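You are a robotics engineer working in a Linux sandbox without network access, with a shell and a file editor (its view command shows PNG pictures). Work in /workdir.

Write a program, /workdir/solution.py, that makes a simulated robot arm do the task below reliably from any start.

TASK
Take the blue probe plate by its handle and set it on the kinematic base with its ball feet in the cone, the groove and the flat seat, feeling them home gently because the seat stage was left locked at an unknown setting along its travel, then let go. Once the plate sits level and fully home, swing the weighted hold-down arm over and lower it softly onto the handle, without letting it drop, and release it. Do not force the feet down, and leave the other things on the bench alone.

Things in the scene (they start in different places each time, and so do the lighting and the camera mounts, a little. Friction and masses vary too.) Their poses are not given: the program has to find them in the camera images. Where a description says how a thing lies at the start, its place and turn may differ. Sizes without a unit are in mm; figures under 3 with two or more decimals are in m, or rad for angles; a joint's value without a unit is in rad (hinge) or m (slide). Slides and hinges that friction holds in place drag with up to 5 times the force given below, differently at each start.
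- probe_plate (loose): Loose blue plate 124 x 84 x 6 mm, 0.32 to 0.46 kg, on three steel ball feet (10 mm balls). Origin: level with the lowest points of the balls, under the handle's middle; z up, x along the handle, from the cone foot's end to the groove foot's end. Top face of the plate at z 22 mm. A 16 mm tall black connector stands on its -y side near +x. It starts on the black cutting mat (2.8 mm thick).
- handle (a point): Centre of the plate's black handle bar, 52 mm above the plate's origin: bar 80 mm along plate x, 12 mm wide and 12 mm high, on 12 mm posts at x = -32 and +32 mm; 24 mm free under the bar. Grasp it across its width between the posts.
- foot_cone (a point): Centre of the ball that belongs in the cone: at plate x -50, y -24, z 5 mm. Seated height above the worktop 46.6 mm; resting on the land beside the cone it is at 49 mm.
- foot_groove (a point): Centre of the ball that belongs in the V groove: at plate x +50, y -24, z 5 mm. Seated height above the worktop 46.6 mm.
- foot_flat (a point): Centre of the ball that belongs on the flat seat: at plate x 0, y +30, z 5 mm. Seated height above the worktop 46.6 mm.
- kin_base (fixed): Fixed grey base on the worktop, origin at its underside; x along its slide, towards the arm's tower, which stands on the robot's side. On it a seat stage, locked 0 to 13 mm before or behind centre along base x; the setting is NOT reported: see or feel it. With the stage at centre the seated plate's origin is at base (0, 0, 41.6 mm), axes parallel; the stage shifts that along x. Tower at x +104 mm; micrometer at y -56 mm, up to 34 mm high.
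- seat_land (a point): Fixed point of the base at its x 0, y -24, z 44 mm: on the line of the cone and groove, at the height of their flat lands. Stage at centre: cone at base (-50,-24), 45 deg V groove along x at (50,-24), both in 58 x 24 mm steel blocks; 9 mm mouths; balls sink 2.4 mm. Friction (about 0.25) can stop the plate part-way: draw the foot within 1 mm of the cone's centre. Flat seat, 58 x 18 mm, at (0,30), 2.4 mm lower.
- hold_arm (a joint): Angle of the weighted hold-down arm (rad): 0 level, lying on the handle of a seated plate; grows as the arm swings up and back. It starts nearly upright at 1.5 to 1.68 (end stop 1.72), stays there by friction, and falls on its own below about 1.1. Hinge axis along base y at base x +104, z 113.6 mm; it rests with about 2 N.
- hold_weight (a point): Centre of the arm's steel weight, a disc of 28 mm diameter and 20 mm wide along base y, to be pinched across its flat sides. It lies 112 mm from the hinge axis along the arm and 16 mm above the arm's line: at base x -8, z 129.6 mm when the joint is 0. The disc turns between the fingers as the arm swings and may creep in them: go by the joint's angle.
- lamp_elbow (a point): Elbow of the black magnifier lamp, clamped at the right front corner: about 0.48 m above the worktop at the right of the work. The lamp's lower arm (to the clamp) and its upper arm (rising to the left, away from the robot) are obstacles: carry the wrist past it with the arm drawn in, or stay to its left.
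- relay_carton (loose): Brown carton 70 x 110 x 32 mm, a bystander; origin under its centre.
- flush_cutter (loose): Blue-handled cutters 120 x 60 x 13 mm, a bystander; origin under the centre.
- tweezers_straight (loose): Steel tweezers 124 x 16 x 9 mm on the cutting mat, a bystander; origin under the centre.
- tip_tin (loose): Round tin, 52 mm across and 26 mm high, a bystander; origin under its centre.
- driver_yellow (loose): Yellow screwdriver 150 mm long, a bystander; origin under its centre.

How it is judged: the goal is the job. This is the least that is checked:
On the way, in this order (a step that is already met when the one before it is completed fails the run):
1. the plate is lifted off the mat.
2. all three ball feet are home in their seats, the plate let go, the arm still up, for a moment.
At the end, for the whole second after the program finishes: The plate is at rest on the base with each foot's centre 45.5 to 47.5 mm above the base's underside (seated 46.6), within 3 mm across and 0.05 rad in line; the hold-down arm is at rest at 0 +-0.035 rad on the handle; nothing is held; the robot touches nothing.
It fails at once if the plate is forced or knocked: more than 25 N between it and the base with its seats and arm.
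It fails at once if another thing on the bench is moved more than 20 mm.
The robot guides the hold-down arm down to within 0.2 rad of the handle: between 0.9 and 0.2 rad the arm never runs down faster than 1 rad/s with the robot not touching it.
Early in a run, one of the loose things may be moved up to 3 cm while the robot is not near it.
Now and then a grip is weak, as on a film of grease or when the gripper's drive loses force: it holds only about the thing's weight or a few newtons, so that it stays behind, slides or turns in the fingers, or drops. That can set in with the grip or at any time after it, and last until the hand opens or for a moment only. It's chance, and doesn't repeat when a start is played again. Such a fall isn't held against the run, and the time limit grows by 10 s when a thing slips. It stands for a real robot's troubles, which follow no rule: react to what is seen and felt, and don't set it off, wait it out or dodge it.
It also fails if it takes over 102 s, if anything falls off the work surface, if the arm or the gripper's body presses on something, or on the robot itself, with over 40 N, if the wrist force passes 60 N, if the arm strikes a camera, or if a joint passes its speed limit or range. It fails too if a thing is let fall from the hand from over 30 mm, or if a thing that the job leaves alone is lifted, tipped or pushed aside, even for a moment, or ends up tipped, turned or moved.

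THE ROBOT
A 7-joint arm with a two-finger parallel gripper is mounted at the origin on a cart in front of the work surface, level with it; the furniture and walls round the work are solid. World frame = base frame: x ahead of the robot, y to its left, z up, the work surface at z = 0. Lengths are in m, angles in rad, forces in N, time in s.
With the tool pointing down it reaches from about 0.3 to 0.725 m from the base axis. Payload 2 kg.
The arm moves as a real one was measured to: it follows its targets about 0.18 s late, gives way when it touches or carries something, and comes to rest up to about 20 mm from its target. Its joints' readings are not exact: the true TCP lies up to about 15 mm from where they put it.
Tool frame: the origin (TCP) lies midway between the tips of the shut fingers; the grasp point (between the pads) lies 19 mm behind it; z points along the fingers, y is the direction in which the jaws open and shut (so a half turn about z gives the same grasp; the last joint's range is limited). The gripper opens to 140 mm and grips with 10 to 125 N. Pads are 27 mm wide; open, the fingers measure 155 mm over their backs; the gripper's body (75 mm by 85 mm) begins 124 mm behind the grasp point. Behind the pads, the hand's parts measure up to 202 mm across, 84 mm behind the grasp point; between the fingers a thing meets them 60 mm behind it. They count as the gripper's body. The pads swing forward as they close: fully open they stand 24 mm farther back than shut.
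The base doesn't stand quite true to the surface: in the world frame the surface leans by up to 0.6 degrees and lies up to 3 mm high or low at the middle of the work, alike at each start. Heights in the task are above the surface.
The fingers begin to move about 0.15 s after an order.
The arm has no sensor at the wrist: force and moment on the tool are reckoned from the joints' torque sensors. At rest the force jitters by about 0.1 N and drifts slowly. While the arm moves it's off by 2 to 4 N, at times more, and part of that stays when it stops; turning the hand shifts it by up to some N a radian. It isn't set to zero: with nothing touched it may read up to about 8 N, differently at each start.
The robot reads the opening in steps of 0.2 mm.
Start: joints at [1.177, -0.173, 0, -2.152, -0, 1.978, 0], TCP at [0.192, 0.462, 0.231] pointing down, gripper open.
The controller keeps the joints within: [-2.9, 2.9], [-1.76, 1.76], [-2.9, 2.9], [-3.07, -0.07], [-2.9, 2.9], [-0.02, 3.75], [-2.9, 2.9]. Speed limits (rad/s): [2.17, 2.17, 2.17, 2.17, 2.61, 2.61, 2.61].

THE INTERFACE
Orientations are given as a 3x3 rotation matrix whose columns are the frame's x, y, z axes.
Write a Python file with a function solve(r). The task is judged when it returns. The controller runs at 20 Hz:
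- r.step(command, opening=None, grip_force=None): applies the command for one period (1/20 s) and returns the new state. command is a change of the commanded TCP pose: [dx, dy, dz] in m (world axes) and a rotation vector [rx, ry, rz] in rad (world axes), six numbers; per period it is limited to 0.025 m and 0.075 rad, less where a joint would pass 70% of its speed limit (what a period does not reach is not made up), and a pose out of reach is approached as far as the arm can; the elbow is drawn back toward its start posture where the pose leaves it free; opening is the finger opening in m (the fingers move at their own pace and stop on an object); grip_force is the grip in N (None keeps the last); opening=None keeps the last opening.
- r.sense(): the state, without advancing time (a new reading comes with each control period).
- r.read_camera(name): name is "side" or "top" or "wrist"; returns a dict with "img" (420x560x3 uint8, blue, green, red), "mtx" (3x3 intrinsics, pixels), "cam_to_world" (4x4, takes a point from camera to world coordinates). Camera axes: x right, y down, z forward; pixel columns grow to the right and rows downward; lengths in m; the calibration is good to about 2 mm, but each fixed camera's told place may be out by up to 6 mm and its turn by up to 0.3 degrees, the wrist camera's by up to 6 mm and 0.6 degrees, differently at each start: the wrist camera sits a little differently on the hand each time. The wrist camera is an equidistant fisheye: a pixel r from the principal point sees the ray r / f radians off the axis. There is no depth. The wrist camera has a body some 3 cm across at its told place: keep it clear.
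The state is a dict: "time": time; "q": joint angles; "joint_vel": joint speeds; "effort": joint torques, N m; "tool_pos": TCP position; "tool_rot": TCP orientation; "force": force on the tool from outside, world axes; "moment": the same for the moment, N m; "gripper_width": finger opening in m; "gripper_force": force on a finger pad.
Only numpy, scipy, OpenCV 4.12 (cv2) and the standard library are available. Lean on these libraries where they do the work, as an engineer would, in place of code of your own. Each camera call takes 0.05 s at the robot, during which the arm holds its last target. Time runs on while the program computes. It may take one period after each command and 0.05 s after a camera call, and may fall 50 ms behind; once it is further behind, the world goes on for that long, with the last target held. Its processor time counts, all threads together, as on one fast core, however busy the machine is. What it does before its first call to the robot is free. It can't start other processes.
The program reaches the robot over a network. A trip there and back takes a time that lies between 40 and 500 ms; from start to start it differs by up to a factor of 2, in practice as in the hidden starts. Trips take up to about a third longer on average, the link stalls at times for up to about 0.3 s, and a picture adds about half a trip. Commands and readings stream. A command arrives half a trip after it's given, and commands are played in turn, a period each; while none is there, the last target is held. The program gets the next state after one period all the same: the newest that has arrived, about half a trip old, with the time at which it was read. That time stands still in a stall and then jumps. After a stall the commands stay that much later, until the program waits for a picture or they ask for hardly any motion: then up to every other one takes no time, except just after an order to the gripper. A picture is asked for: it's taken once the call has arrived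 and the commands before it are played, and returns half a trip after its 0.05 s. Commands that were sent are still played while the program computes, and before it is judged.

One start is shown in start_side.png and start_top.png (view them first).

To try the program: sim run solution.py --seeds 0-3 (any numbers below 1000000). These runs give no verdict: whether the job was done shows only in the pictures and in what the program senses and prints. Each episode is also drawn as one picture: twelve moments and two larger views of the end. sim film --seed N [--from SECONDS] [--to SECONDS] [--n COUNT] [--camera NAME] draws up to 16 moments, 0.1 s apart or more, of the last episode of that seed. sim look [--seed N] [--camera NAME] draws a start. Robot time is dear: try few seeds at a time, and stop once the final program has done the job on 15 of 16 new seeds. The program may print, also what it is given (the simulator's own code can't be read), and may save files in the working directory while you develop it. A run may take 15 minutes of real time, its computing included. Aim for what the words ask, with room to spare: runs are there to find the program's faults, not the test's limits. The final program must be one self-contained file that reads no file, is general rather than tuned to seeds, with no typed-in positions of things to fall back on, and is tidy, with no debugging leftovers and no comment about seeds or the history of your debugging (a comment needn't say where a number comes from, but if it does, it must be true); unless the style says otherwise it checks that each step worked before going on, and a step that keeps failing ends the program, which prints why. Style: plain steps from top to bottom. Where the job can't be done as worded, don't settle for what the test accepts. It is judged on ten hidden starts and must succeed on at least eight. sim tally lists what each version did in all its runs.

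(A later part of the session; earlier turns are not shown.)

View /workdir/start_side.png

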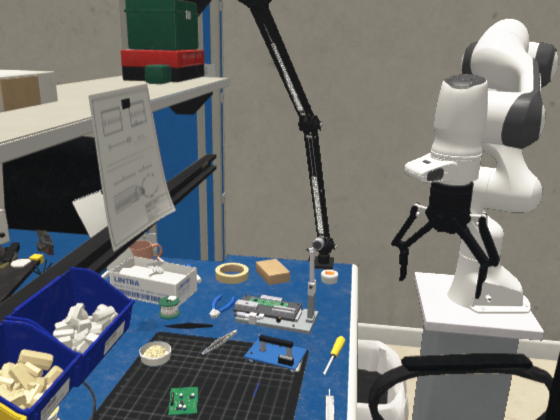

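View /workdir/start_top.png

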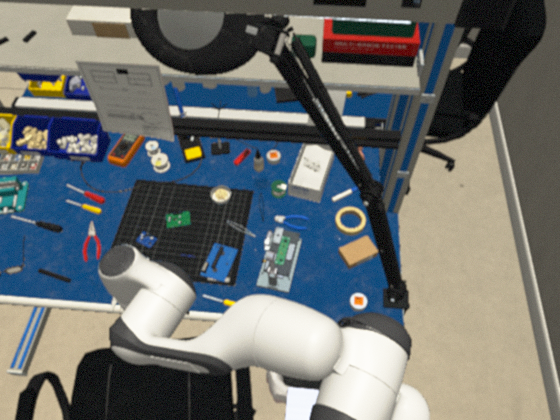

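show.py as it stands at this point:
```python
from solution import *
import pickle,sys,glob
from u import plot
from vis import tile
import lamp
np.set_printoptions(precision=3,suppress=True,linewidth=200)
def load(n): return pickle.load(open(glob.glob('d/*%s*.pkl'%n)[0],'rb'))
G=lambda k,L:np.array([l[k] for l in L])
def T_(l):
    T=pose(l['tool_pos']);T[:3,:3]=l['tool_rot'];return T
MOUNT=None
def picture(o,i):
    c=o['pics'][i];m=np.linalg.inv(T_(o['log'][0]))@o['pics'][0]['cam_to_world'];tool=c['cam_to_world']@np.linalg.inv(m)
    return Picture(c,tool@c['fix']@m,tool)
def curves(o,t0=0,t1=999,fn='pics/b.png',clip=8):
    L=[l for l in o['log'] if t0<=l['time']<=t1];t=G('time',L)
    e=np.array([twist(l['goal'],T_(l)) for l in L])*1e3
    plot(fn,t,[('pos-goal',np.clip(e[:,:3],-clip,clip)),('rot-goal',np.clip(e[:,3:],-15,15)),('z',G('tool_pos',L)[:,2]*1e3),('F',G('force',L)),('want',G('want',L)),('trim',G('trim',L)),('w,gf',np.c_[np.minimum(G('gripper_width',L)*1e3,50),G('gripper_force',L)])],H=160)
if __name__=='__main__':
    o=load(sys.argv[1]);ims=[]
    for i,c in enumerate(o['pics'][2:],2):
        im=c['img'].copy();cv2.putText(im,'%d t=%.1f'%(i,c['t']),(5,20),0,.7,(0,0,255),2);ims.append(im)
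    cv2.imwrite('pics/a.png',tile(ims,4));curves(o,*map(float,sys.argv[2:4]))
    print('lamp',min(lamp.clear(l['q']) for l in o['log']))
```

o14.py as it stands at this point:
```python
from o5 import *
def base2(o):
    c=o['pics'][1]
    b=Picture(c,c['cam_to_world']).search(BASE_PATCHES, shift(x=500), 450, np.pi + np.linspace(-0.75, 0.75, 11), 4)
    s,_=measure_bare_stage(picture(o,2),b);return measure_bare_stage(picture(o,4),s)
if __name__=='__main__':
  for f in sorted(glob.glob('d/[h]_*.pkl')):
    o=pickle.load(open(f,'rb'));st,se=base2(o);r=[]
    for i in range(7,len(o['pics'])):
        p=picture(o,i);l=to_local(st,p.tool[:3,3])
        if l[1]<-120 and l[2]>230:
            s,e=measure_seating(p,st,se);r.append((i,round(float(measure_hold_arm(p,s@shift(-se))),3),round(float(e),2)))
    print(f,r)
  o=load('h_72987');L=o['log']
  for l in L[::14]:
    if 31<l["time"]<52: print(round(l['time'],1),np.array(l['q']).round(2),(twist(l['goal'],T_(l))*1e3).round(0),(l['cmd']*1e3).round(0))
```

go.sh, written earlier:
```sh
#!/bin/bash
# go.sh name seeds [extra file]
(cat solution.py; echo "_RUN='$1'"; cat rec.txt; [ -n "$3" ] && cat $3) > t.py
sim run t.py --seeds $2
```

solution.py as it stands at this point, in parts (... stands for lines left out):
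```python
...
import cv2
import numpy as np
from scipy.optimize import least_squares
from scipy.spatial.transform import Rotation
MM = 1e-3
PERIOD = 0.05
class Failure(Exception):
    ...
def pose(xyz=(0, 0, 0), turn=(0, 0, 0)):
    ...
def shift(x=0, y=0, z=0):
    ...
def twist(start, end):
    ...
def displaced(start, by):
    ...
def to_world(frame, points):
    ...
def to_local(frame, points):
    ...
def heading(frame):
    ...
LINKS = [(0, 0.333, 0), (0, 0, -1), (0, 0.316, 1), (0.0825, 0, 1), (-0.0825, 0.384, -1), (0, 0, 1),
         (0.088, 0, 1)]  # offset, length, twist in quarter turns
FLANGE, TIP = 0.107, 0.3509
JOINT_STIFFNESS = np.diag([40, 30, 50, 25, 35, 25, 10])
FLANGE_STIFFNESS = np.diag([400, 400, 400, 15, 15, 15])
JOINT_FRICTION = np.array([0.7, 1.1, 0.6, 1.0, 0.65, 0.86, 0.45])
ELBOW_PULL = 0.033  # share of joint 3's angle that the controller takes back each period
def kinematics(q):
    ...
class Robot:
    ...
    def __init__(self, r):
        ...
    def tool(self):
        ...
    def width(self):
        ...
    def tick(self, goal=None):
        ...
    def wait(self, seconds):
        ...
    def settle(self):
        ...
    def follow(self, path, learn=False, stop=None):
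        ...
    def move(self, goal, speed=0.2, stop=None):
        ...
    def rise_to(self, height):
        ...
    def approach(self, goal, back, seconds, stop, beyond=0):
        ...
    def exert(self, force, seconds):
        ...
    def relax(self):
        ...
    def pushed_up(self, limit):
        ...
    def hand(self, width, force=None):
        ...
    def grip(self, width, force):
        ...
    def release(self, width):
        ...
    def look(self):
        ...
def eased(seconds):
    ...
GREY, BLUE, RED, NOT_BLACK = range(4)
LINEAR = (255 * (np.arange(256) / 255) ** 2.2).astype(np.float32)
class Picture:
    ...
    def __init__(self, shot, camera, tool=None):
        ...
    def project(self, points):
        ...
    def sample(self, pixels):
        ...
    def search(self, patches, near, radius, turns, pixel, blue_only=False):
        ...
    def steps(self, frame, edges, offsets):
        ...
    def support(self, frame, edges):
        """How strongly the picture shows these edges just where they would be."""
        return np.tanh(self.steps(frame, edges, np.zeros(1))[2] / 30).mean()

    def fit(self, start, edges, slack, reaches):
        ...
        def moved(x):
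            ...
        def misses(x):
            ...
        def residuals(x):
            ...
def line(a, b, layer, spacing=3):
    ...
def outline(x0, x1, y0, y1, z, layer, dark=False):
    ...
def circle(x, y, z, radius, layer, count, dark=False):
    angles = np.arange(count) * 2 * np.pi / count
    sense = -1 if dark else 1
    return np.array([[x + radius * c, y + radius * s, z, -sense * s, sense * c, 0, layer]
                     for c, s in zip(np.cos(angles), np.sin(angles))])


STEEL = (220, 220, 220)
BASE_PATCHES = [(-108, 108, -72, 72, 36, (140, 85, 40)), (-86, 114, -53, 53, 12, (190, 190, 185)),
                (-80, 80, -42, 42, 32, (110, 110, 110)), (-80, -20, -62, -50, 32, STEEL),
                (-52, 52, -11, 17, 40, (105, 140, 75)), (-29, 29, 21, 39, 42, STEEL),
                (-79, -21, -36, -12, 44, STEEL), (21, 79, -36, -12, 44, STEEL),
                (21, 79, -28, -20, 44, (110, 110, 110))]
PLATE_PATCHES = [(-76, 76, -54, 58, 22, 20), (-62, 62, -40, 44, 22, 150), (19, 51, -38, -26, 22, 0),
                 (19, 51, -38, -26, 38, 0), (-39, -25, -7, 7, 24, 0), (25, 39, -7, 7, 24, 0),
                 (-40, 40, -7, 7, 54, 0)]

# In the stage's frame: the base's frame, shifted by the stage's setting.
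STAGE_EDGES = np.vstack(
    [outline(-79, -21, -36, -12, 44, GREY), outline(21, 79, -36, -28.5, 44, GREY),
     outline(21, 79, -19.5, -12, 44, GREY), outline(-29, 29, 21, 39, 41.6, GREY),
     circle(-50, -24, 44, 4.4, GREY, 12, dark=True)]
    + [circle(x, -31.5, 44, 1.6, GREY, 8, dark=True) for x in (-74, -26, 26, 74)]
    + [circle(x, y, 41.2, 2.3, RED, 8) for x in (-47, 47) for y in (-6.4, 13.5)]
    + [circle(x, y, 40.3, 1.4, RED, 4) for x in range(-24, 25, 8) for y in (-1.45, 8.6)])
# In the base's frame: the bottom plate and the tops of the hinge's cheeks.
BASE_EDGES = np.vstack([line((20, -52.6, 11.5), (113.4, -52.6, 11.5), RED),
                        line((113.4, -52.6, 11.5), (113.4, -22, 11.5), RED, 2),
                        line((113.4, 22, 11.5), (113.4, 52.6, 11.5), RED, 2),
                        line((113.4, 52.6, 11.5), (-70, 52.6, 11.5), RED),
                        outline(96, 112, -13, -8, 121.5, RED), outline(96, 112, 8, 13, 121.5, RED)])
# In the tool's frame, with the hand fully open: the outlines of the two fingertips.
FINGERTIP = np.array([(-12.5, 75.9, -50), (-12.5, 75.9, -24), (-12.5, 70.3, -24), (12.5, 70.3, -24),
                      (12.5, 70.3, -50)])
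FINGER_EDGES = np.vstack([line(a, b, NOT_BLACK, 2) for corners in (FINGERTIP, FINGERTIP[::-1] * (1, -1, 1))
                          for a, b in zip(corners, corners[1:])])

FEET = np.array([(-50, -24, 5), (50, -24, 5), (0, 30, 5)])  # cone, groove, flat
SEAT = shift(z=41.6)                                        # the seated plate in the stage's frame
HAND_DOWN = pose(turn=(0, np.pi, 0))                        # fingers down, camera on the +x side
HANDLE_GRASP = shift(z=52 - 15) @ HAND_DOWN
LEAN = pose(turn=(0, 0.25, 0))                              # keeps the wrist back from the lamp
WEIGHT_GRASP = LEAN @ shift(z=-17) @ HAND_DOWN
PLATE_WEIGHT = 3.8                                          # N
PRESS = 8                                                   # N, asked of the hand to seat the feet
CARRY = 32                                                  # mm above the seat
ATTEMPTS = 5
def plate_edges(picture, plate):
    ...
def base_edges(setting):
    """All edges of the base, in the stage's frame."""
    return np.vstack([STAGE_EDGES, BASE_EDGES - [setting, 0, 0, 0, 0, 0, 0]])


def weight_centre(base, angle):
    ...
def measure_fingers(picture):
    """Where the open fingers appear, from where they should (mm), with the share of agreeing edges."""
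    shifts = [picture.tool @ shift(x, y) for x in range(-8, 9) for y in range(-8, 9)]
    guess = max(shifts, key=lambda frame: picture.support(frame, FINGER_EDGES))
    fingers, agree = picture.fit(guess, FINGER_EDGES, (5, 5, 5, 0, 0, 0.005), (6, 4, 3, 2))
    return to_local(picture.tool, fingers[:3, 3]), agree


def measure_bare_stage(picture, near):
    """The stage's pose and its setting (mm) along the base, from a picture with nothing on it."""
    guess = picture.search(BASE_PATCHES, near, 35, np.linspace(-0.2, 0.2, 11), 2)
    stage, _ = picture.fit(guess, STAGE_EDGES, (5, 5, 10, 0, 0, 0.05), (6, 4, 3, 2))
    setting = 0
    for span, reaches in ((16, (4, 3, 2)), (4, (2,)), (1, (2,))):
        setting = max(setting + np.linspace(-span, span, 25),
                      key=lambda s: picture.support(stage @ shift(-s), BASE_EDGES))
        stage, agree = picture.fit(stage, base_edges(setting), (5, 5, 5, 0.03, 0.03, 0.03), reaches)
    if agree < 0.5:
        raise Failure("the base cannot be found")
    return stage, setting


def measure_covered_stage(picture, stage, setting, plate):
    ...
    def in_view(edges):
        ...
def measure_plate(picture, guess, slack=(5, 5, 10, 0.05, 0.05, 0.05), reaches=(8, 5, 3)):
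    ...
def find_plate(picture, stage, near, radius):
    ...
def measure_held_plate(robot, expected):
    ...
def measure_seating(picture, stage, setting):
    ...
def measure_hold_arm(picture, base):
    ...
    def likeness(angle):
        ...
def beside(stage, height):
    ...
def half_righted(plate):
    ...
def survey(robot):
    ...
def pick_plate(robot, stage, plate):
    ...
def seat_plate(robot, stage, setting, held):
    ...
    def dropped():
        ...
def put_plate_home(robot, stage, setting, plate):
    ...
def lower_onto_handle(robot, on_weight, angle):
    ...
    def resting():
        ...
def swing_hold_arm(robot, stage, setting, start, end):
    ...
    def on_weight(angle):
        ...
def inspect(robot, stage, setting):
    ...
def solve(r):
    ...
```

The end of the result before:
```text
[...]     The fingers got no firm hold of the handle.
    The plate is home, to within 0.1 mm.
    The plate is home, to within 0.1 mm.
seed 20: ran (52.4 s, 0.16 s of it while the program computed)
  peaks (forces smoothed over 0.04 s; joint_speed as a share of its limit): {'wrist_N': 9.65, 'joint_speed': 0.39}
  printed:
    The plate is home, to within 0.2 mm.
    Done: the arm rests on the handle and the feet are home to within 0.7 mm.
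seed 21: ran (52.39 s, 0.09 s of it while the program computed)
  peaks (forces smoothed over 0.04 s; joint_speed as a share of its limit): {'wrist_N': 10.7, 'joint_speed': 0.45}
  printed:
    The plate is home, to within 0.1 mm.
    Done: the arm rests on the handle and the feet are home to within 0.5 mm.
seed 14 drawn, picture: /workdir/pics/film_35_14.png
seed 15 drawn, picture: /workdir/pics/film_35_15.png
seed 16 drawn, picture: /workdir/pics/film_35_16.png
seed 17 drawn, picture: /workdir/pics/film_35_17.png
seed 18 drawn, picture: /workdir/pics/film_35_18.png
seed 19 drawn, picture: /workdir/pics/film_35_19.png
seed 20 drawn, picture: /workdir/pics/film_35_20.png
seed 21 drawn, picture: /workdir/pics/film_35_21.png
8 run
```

```bash
cd /workdir && cat > x4.txt <<'E'
_inspect=inspect
def inspect(*a):
    print('inspect',*_inspect(*a)); raise Failure('test ends')
E
./go.sh i 19 x4.txt; python show.py i_ 0 40
```

View /workdir/pics/a.png

```text
seed 19: ran (34.7 s, 0.55 s of it while the program computed)
  peaks (forces smoothed over 0.04 s; joint_speed as a share of its limit): {'wrist_N': 9.19, 'joint_speed': 0.33}
  printed:
    30.1 [8] The plate is home, to within 0.2 mm.
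    33.4 [9] inspect 1.712 5.103
    33.4 [9] Stopped: test ends
    saved i_26787
seed 19 drawn, picture: /workdir/pics/film_36_19.png
1 run
lamp 0.061187086581720077
```

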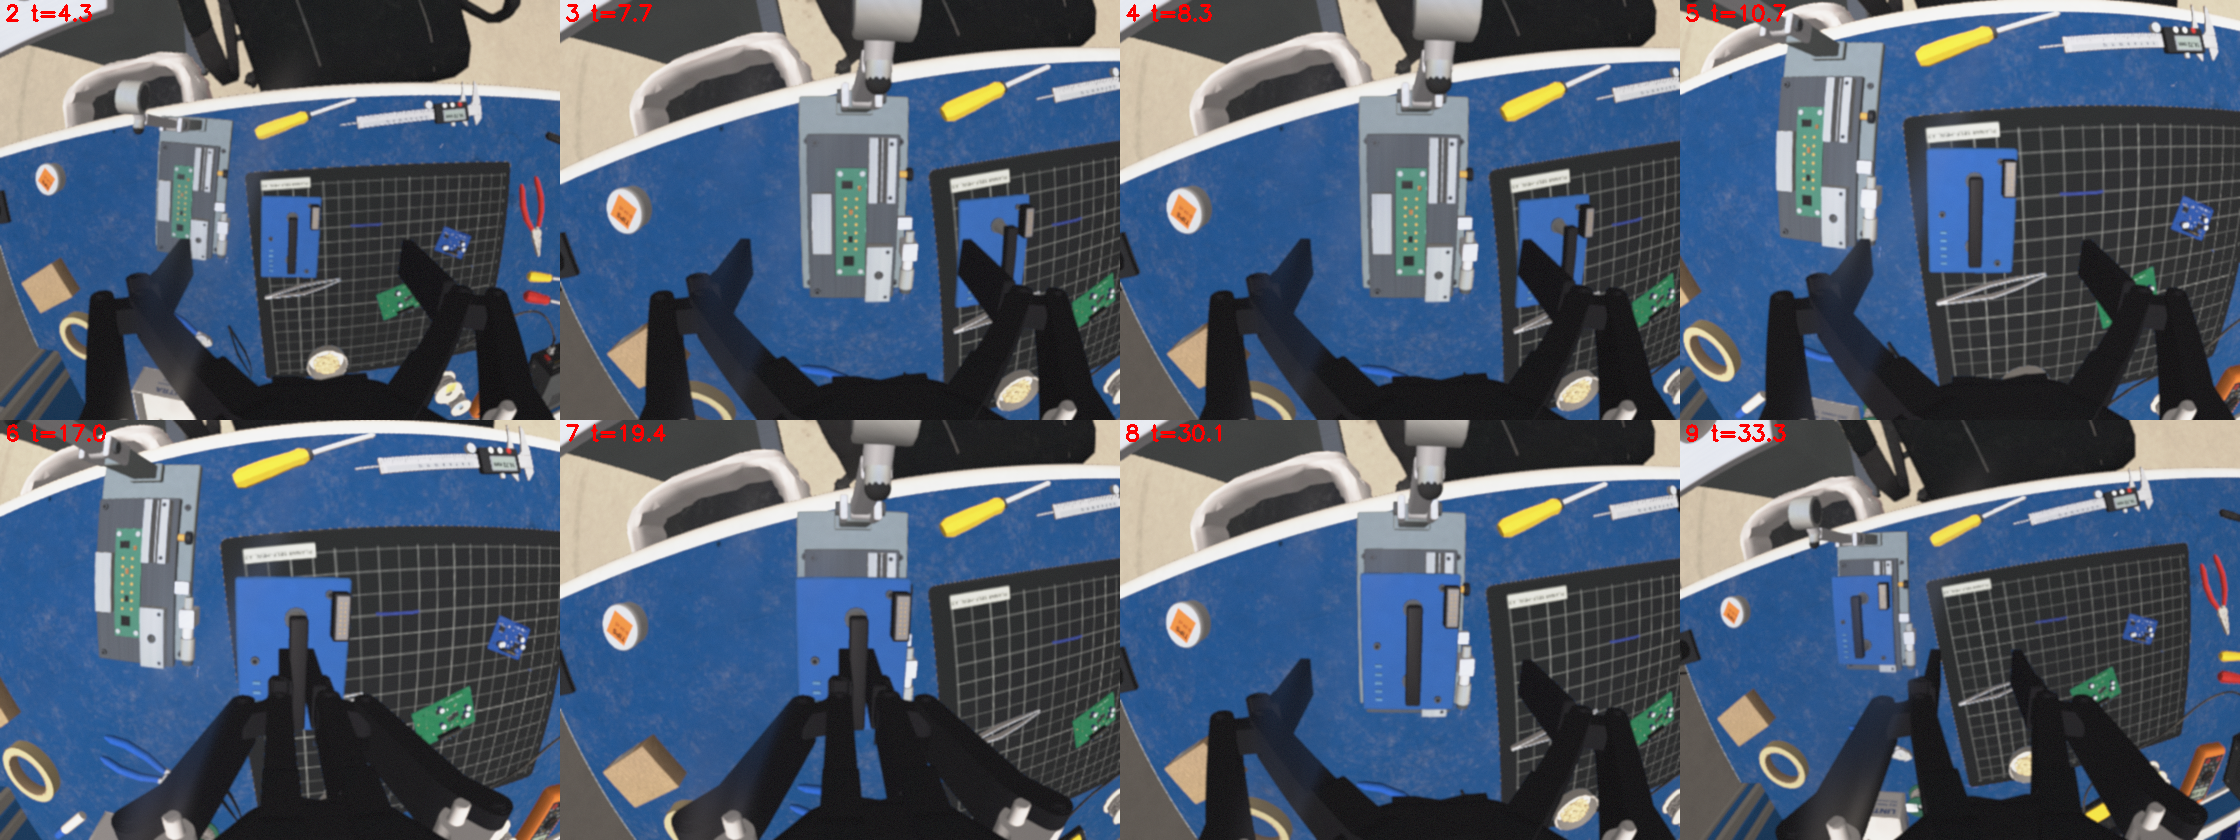

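```bash
cd /workdir && cat > o15.py <<'E'
from o14 import *
import solution
o=load('i_');st,se=base2(o);print(se,o['pics'][9]['fix'][:3,3]*1e3)
st,e=measure_seating(picture(o,8),st,se);print(e)
p=picture(o,9)
calls=[]
_f=Picture.fit
def f(self,start,edges,slack,reaches):
    T,a=_f(self,start,edges,slack,reaches);calls.append((start,T,edges));print(slack,reaches,len(edges),round(a,2),to_local(st,T[:3,3]).round(2),(twist(st,T)[3:]*1e3).round(1));return T,a
Picture.fit=f
print(measure_seating(p,st,se)[1])
ims=[]
def draw(pairs):
    im=cv2.resize(p.image[70:270,110:260],None,fx=5,fy=5,interpolation=cv2.INTER_CUBIC)
    for T,E,c in pairs:
        for u in p.project(to_world(T,E[:,:3])): cv2.circle(im,np.int32((u-(110,70)+.5)*5),1,c,-1)
    ims.append(im)
draw([(calls[0][0],calls[0][2],(0,255,255)),(calls[2][0],calls[2][2],(0,0,255))])
draw([(calls[1][1],calls[1][2],(0,255,255)),(calls[2][1],calls[2][2],(0,0,255))])
cv2.imwrite('pics/a.png',tile(ims,2))
E
python o15.py
```

View /workdir/pics/a.png

```text
1.9999999999999973 [ 0.025 -3.875  2.23 ]
0.13575310013845787
(5, 5, 10, 0.05, 0.05, 0.05) (8, 5, 3) 232 0.93 [ 5.1   0.28 38.07] [ 7.2 -3.8 -1.9]
(5, 5, 10, 0.05, 0.05, 0.05) (2, 2) 232 0.93 [ 5.14  0.25 38.16] [ 7.6 -2.9 -2.2]
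(4, 4, 0.5, 0.008, 0.008, 0.005) (6, 4, 2, 2) 158 0.52 [ 0.85 -0.87  0.04] [ 1.  -1.6 -0.4]
(1, 0, 0, 0, 0, 0) (2,) 53 0.43 [ 0.58 -0.87  0.04] [ 1.  -1.6 -0.4]
(2, 2, 0, 0, 0, 0.02) (3,) 232 0.9 [ 5.89 -0.6  41.64] [ 1.  -1.6 -4.3]
(2, 2, 0, 0, 0, 0.02) (2, 2) 232 0.91 [ 5.92 -0.62 41.64] [ 1.  -1.6 -4.2]
5.207300392428831
```

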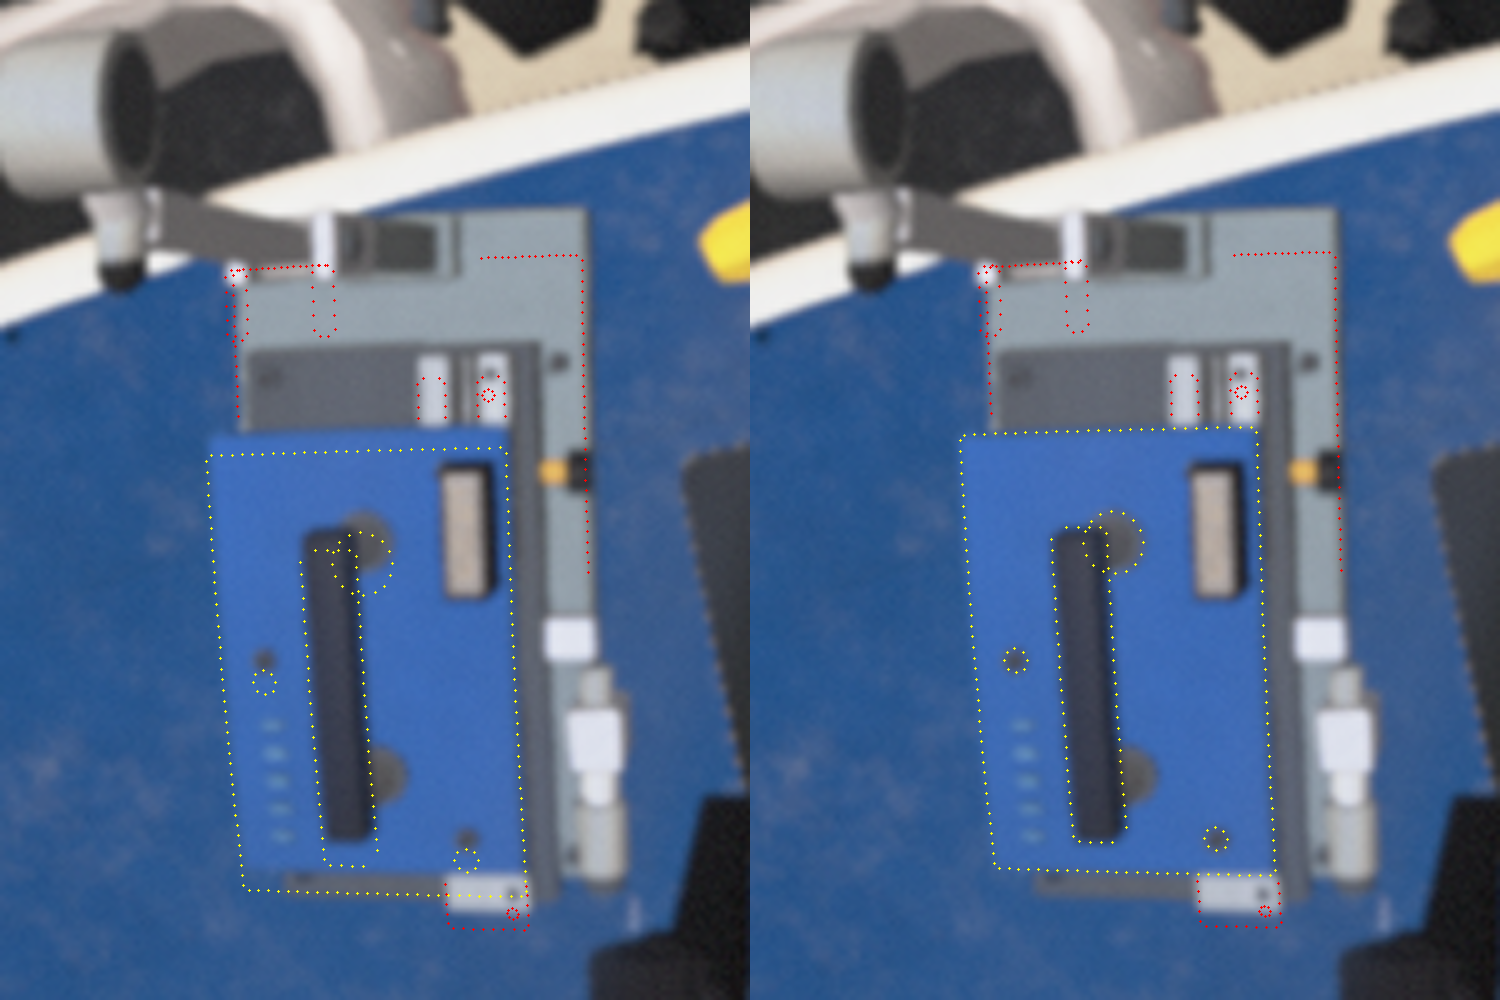

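```bash
cd /workdir && cat > o16.py <<'E'
from o14 import *
S=np.linspace(-16,16,129)
groups={'end':BASE_EDGES[(np.abs(BASE_EDGES[:,0]-113.4)<.01)&(BASE_EDGES[:,2]<20)],'cheek':BASE_EDGES[(BASE_EDGES[:,2]>100)&(np.abs(BASE_EDGES[:,3])<.1)]}
print({k:len(v) for k,v in groups.items()},len(BASE_EDGES))
cache={}
for f in sorted(glob.glob('d/[cfi]_*.pkl')):
    o=pickle.load(open(f,'rb'));st,se=base2(o);cache[f]=(st,se)
    s2,se2=measure_bare_stage(picture(o,2),st)
    print(f,'high',round(se2,1),'close',round(se,1),to_local(st,s2[:3,3]).round(1))
o=load('i_');st,se=base2(o);rows=[];ims=[]
for i in (2,4):
    p=picture(o,i);g=p.search(BASE_PATCHES,st,35,np.linspace(-.2,.2,11),2);s,_=p.fit(g,STAGE_EDGES,(5,5,10,0,0,.05),(6,4,3,2))
    rows.append(('pic%d'%i,np.array([[p.support(s@shift(-x),E) for E in (BASE_EDGES,groups['end'],groups['cheek'])] for x in S])))
    s,se=measure_bare_stage(p,st);uv=p.project(to_world(s,base_edges(se)[:,:3]));c=np.int32(uv.min(0)-15)
    im=cv2.resize(p.image[c[1]:c[1]+260,c[0]:c[0]+160],None,fx=4,fy=4,interpolation=cv2.INTER_CUBIC)
    for u in uv: cv2.circle(im,np.int32((u-c+.5)*4),1,(0,0,255),-1)
    ims.append(im)
cv2.imwrite('pics/a.png',tile(ims,2));plot('pics/b.png',S,rows,H=250)
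E
python o16.py
```

View /workdir/pics/a.png

View /workdir/pics/b.png

```text
{'end': 30, 'cheek': 8} 150
d/c_04180.pkl high 2.2 close 2.2 [ 5.3  0.1 -2. ]
d/c_42221.pkl high -13.5 close -11.3 [10.8 -2.2  1.6]
d/c_72987.pkl high 2.6 close 2.1 [ 2.1 -2.   2.1]
d/c_85255.pkl high -11.9 close -10.6 [5.1 0.5 6.1]
d/f_19268.pkl high -5.3 close -5.3 [3.4 0.4 5.4]
d/f_20323.pkl high 12.5 close 12.4 [ 4.1 -1.5  7.9]
d/f_44978.pkl high 5.4 close 5.7 [ 6.2 -3.4  3.3]
d/f_74820.pkl high -8.8 close -9.2 [ 1.3 -3.9  1.3]
d/f_82872.pkl high -3.8 close -3.9 [6.8 1.7 6.6]
d/f_90384.pkl high 0.0 close 0.0 [1.4 4.5 0.2]
d/f_93055.pkl high 9.3 close 9.3 [3.6 0.5 4.5]
d/f_96678.pkl high -10.3 close -11.1 [ 6.5 -4.9  4.8]
d/i_26787.pkl high 5.6 close 2.0 [6.1 3.8 2.6]
```

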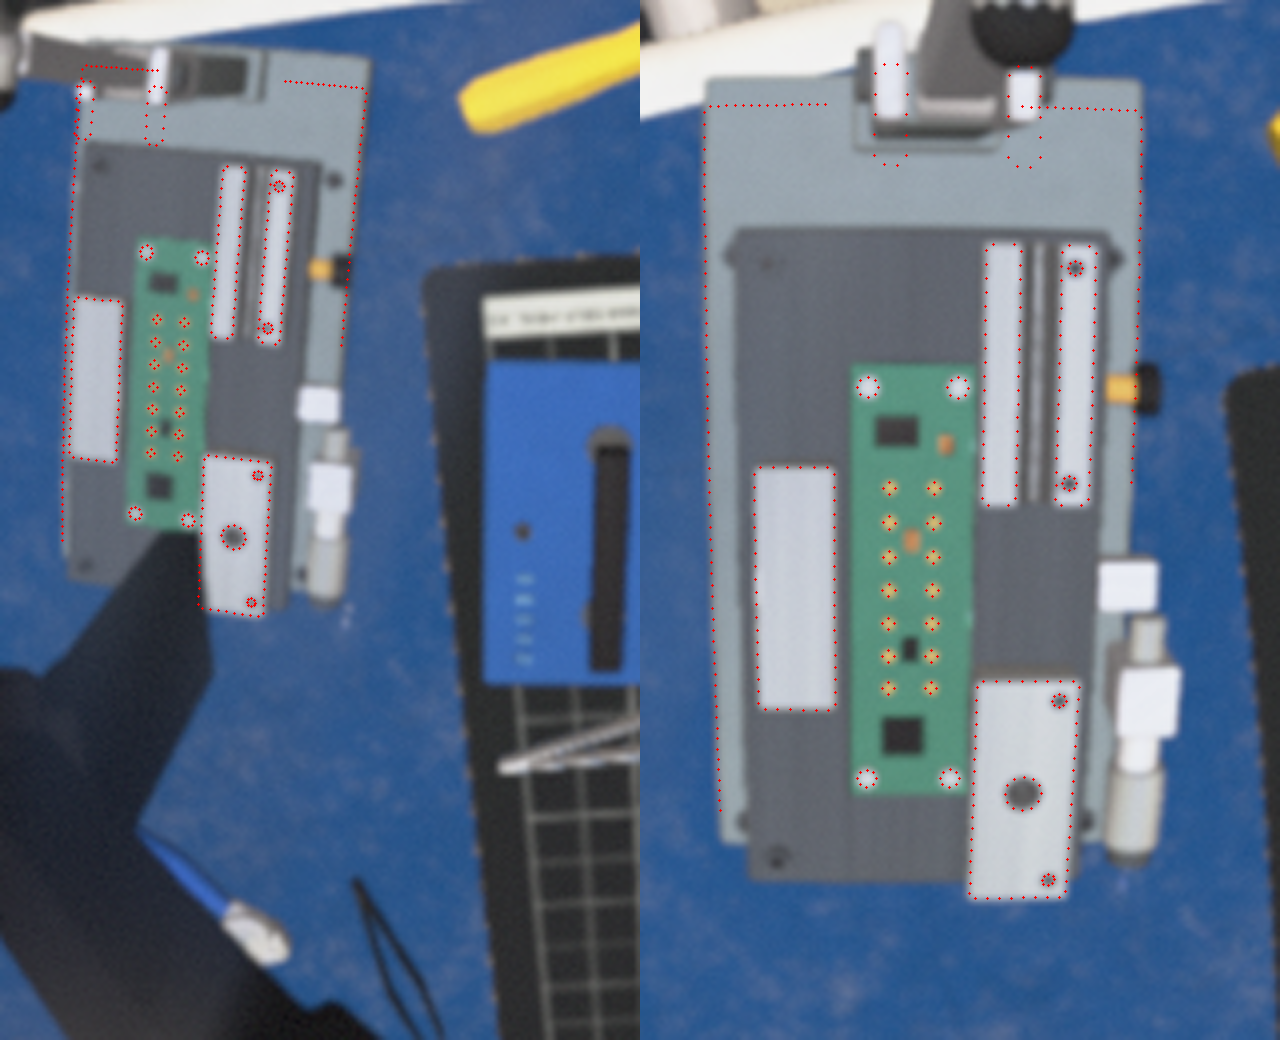

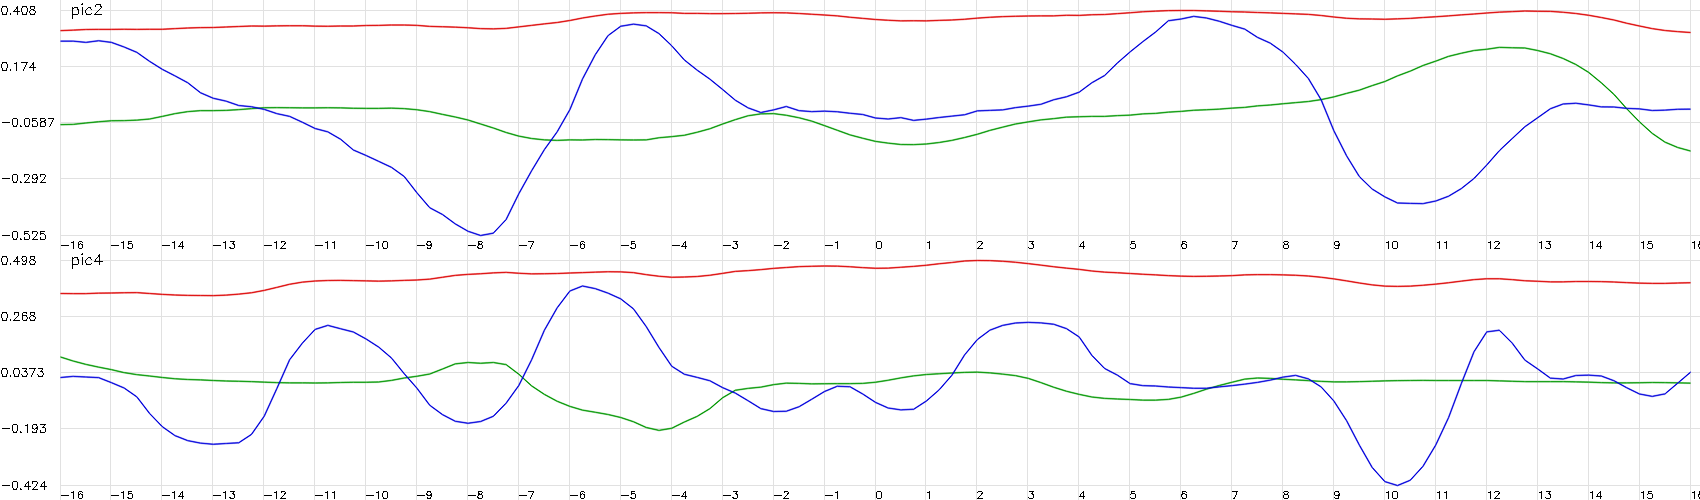

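```bash
cd /workdir && cat > o17.py <<'E'
from o14 import *
ims=[]
for n in ('f_20323','f_93055','f_90384','f_19268','f_96678','i_'):
    o=load(n);st,se=base2(o)
    if n=='i_': se=-5.2
    B=st@shift(-se);p=picture(o,4)
    r=.25;xs=np.arange(-100,125,r);ys=np.arange(-62,62,r)
    P=np.dstack([*np.meshgrid(xs,ys),np.full((len(ys),len(xs)),12.)])
    im=cv2.remap(p.image,p.project(to_world(B,P)).astype(np.float32),None,cv2.INTER_CUBIC)
    for x in range(-100,125,10): cv2.line(im,(int((x+100)/r),0),(int((x+100)/r),12),(0,0,255));cv2.putText(im,str(x),(int((x+100)/r)-8,24),0,.35,(0,0,255))
    for y in range(-60,62,10): cv2.line(im,(0,int((y+62)/r)),(12,int((y+62)/r)),(0,0,255));cv2.putText(im,str(y),(14,int((y+62)/r)+4),0,.35,(0,0,255))
    cv2.putText(im,'%s %.1f'%(n,se),(60,480),0,.6,(0,255,255));ims.append(im)
cv2.imwrite('pics/a.png',tile(ims,2))
E
python o17.py
```

View /workdir/pics/a.png

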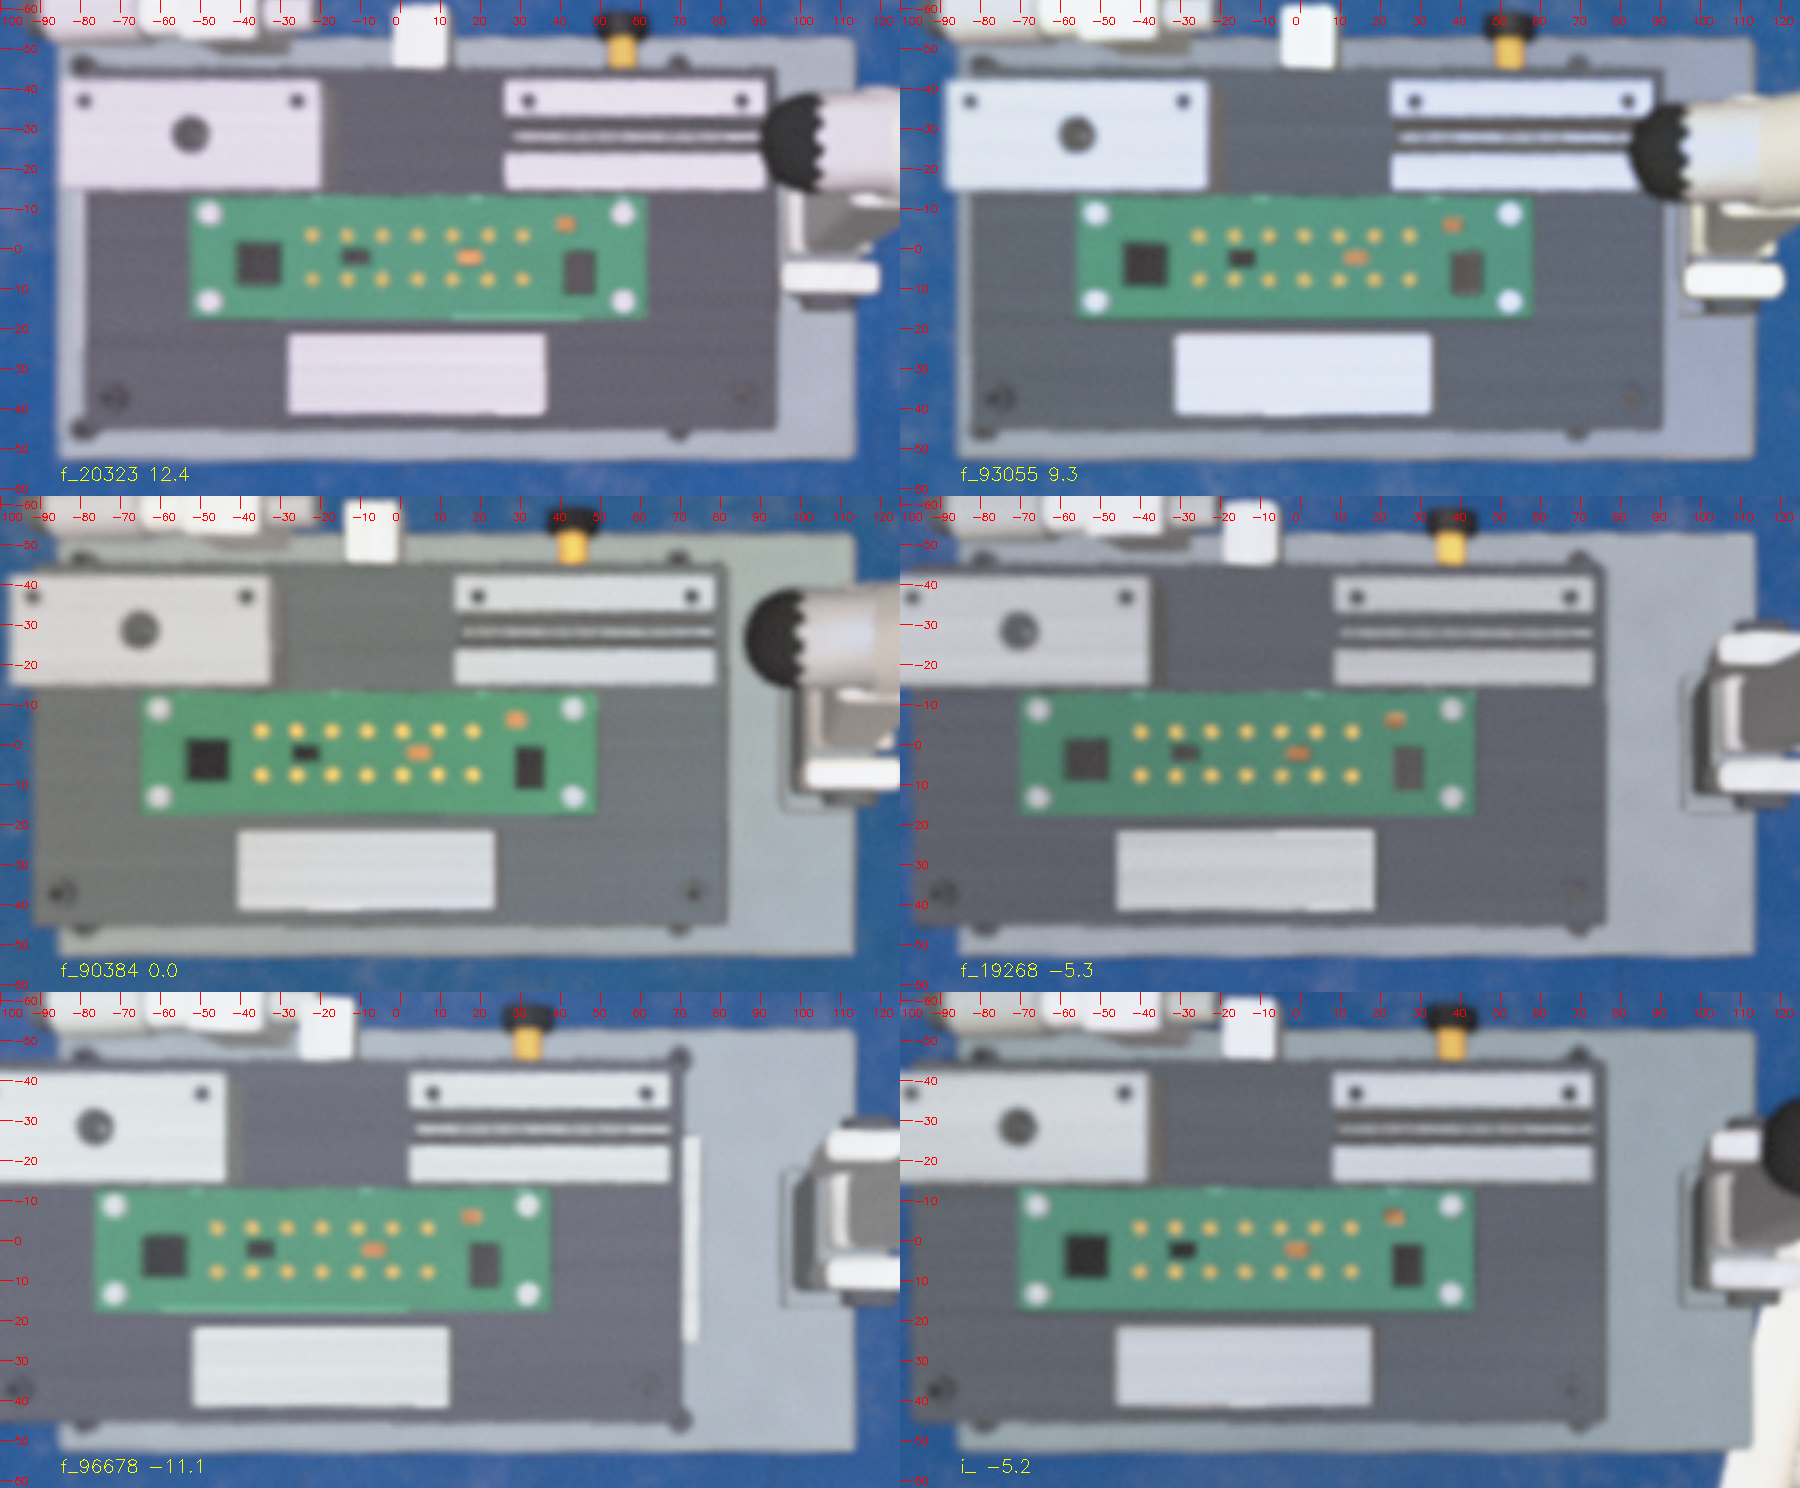

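```bash
cd /workdir && cp solution.py d/sol_v35.py && python - <<'E'
s=open('solution.py').read()
def rep(a,b,n=1):
    global s
    assert s.count(a)==n,a
    s=s.replace(a,b)
rep('''        """How strongly the picture shows these edges just where they would be."""
        return np.tanh(self.steps(frame, edges, np.zeros(1))[2] / 30).mean()
''','''        """How strongly the picture shows each edge point just where it would be; negative if reversed."""
        return np.tanh(self.steps(frame, edges, np.zeros(1))[2] / 30)
''')
rep("picture.support(frame, FINGER_EDGES))","picture.support(frame, FINGER_EDGES).sum())")
a=s.index("# In the base's frame: the bottom plate");b=s.index("# In the tool's frame, with the hand")
s=s[:a]+'''# In the base's frame: the bottom plate's ends and sides; its screws and the tops of the hinge's cheeks.
BASE_ENDS = np.vstack([line((113.4, -52.6, 11.5), (113.4, -22, 11.5), RED, 2),
                       line((113.4, 22, 11.5), (113.4, 52.6, 11.5), RED, 2),
                       line((-85.4, 52.6, 11.5), (-85.4, 46, 11.5), RED, 2)])
BASE_SIDES = np.vstack([line((20, -52.6, 11.5), (113.4, -52.6, 11.5), RED),
                        line((113.4, 52.6, 11.5), (-70, 52.6, 11.5), RED)])
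BASE_MARKS = np.vstack([circle(x, y, 12, 3, GREY, 16, dark=True) for x in (-79, 70) for y in (-45.3, 45.3)]
                       + [outline(96, 112, -13, -8, 121.5, RED), outline(96, 112, 8, 13, 121.5, RED)])
'''+s[b:]
rep('''    return np.vstack([STAGE_EDGES, BASE_EDGES - [setting, 0, 0, 0, 0, 0, 0]])
''','''    fixed = np.vstack([BASE_ENDS, BASE_SIDES, BASE_MARKS])
    return np.vstack([STAGE_EDGES, fixed - [setting, 0, 0, 0, 0, 0, 0]])
''')
rep('''def measure_bare_stage(''','''def base_support(picture, base):
    """How well the picture shows the base here. What lies beyond its ends may be darker or brighter."""
    return np.abs(picture.support(base, BASE_ENDS)).sum() + picture.support(base, BASE_MARKS).sum()


def measure_bare_stage(''')
rep('''        setting = max(setting + np.linspace(-span, span, 25),
                      key=lambda s: picture.support(stage @ shift(-s), BASE_EDGES))
''','''        setting = max(setting + np.linspace(-span, span, 33),
                      key=lambda s: base_support(picture, stage @ shift(-s)))
''')
open('solution.py','w').write(s)
E
cat > o18.py <<'E'
from o14 import *
S=np.linspace(-16,16,129);rows=[];cols={0:[],1:[],2:[]};cache={}
for f in sorted(glob.glob('d/[cfi]_*.pkl')):
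    o=pickle.load(open(f,'rb'));st,se=base2(o);cache[f]=(st,se);r=[]
    for i in (2,4):
        p=picture(o,i);g=p.search(BASE_PATCHES,st,35,np.linspace(-.2,.2,11),2);s,_=p.fit(g,STAGE_EDGES,(5,5,10,0,0,.05),(6,4,3,2))
        v=np.array([base_support(p,s@shift(-x)) for x in S]);k=v.argmax()
        s2,se2=measure_bare_stage(p,st);_,ag=p.fit(s2,base_edges(se2),(5,5,5,.03,.03,.03),(2,))
        r.append('set %.1f/%.1f peak %.0f next %.0f agree %.2f'%(S[k],se2,v[k],v[np.abs(S-S[k])>3].max(),ag))
    p=picture(o,4);B=st@shift(-se)
    scr=[p.fit(B,BASE_MARKS[16*k:16*k+16],(2,0,0,0,0,0),(2,2))[0] for k in range(4)]+[p.fit(B,BASE_ENDS[-3:],(2,0,0,0,0,0),(2,2))[0]]
    print(f[2:9],*r,np.array([to_local(B,T[:3,3])[0] for T in scr]).round(1),sep=' | ')
p=picture(o,4);print(p.support(B,BASE_MARKS[:64]).reshape(4,16).round(1))
E
python o18.py
```

```text
c_04180 | set 2.5/2.3 peak 67 next 27 agree 0.84 | set 3.0/3.2 peak 75 next 28 agree 0.89 | [-0.1  0.5 -0.   0.1  0.2]
c_42221 | set -12.0/-11.9 peak 65 next 30 agree 0.84 | set -11.8/-11.7 peak 84 next 28 agree 0.93 | [-0.3 -0.1  0.2  0.  -0.2]
c_72987 | set 2.2/2.4 peak 70 next 28 agree 0.86 | set 2.2/2.1 peak 77 next 26 agree 0.90 | [-0.  -0.1 -0.3 -0.6 -0.2]
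c_85255 | set -11.0/-10.8 peak 66 next 32 agree 0.84 | set -10.8/-10.9 peak 83 next 28 agree 0.92 | [-0.1  0.1 -0.   0.1 -0.1]
f_19268 | set -5.8/-5.7 peak 62 next 29 agree 0.83 | set -5.2/-5.1 peak 76 next 29 agree 0.92 | [ 0.1  0.3 -0.  -0.1  0.1]
f_20323 | set 12.5/12.4 peak 77 next 32 agree 0.84 | set 12.8/12.7 peak 73 next 29 agree 0.91 | [-0.  -0.  -0.2 -0.2  0.2]
f_44978 | set 5.2/5.4 peak 60 next 25 agree 0.86 | set 5.8/5.8 peak 72 next 29 agree 0.92 | [ 0.4  0.2  0.  -0.1  0.1]
f_74820 | set -9.2/-8.9 peak 71 next 27 agree 0.83 | set -9.2/-9.4 peak 81 next 31 agree 0.92 | [-0.   0.1  0.1  0.2 -0.3]
f_82872 | set -4.0/-4.0 peak 68 next 30 agree 0.84 | set -4.0/-4.0 peak 72 next 34 agree 0.91 | [ 0.3  0.  -0.5 -0.4 -0.1]
f_90384 | set 0.0/0.1 peak 65 next 28 agree 0.85 | set 0.2/0.1 peak 67 next 28 agree 0.91 | [ 0.2  0.2 -0.2 -0.1  0. ]
f_93055 | set 9.2/9.1 peak 64 next 28 agree 0.84 | set 9.5/9.4 peak 67 next 26 agree 0.90 | [-0.2 -0.3 -0.4 -0.5 -0.1]
f_96678 | set -11.2/-11.5 peak 62 next 25 agree 0.85 | set -11.2/-11.1 peak 84 next 30 agree 0.93 | [ 0.2  0.3 -0.   0.1 -0. ]
i_26787 | set -5.0/-4.9 peak 58 next 23 agree 0.81 | set -5.2/-5.1 peak 67 next 24 agree 0.88 | [-0.   0.3  0.  -0.1  0. ]
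[[ 0.3  0.2  0.5  0.8  0.9  0.8  0.5  0.3  0.4  0.6  0.7  0.6  0.6  0.6  0.6  0.5]
 [ 0.3  0.6  0.6  0.7  0.6  0.7  0.6  0.5  0.3  0.1  0.   0.   0.   0.  -0.   0. ]
 [ 0.4  0.1  0.3  0.8  0.9  0.8  0.6  0.2  0.3  0.6  0.7  0.7  0.6  0.7  0.7  0.6]
 [ 0.2  0.5  0.6  0.6  0.6  0.6  0.6  0.6  0.3  0.   0.  -0.  -0.   0.  -0.   0. ]]
```

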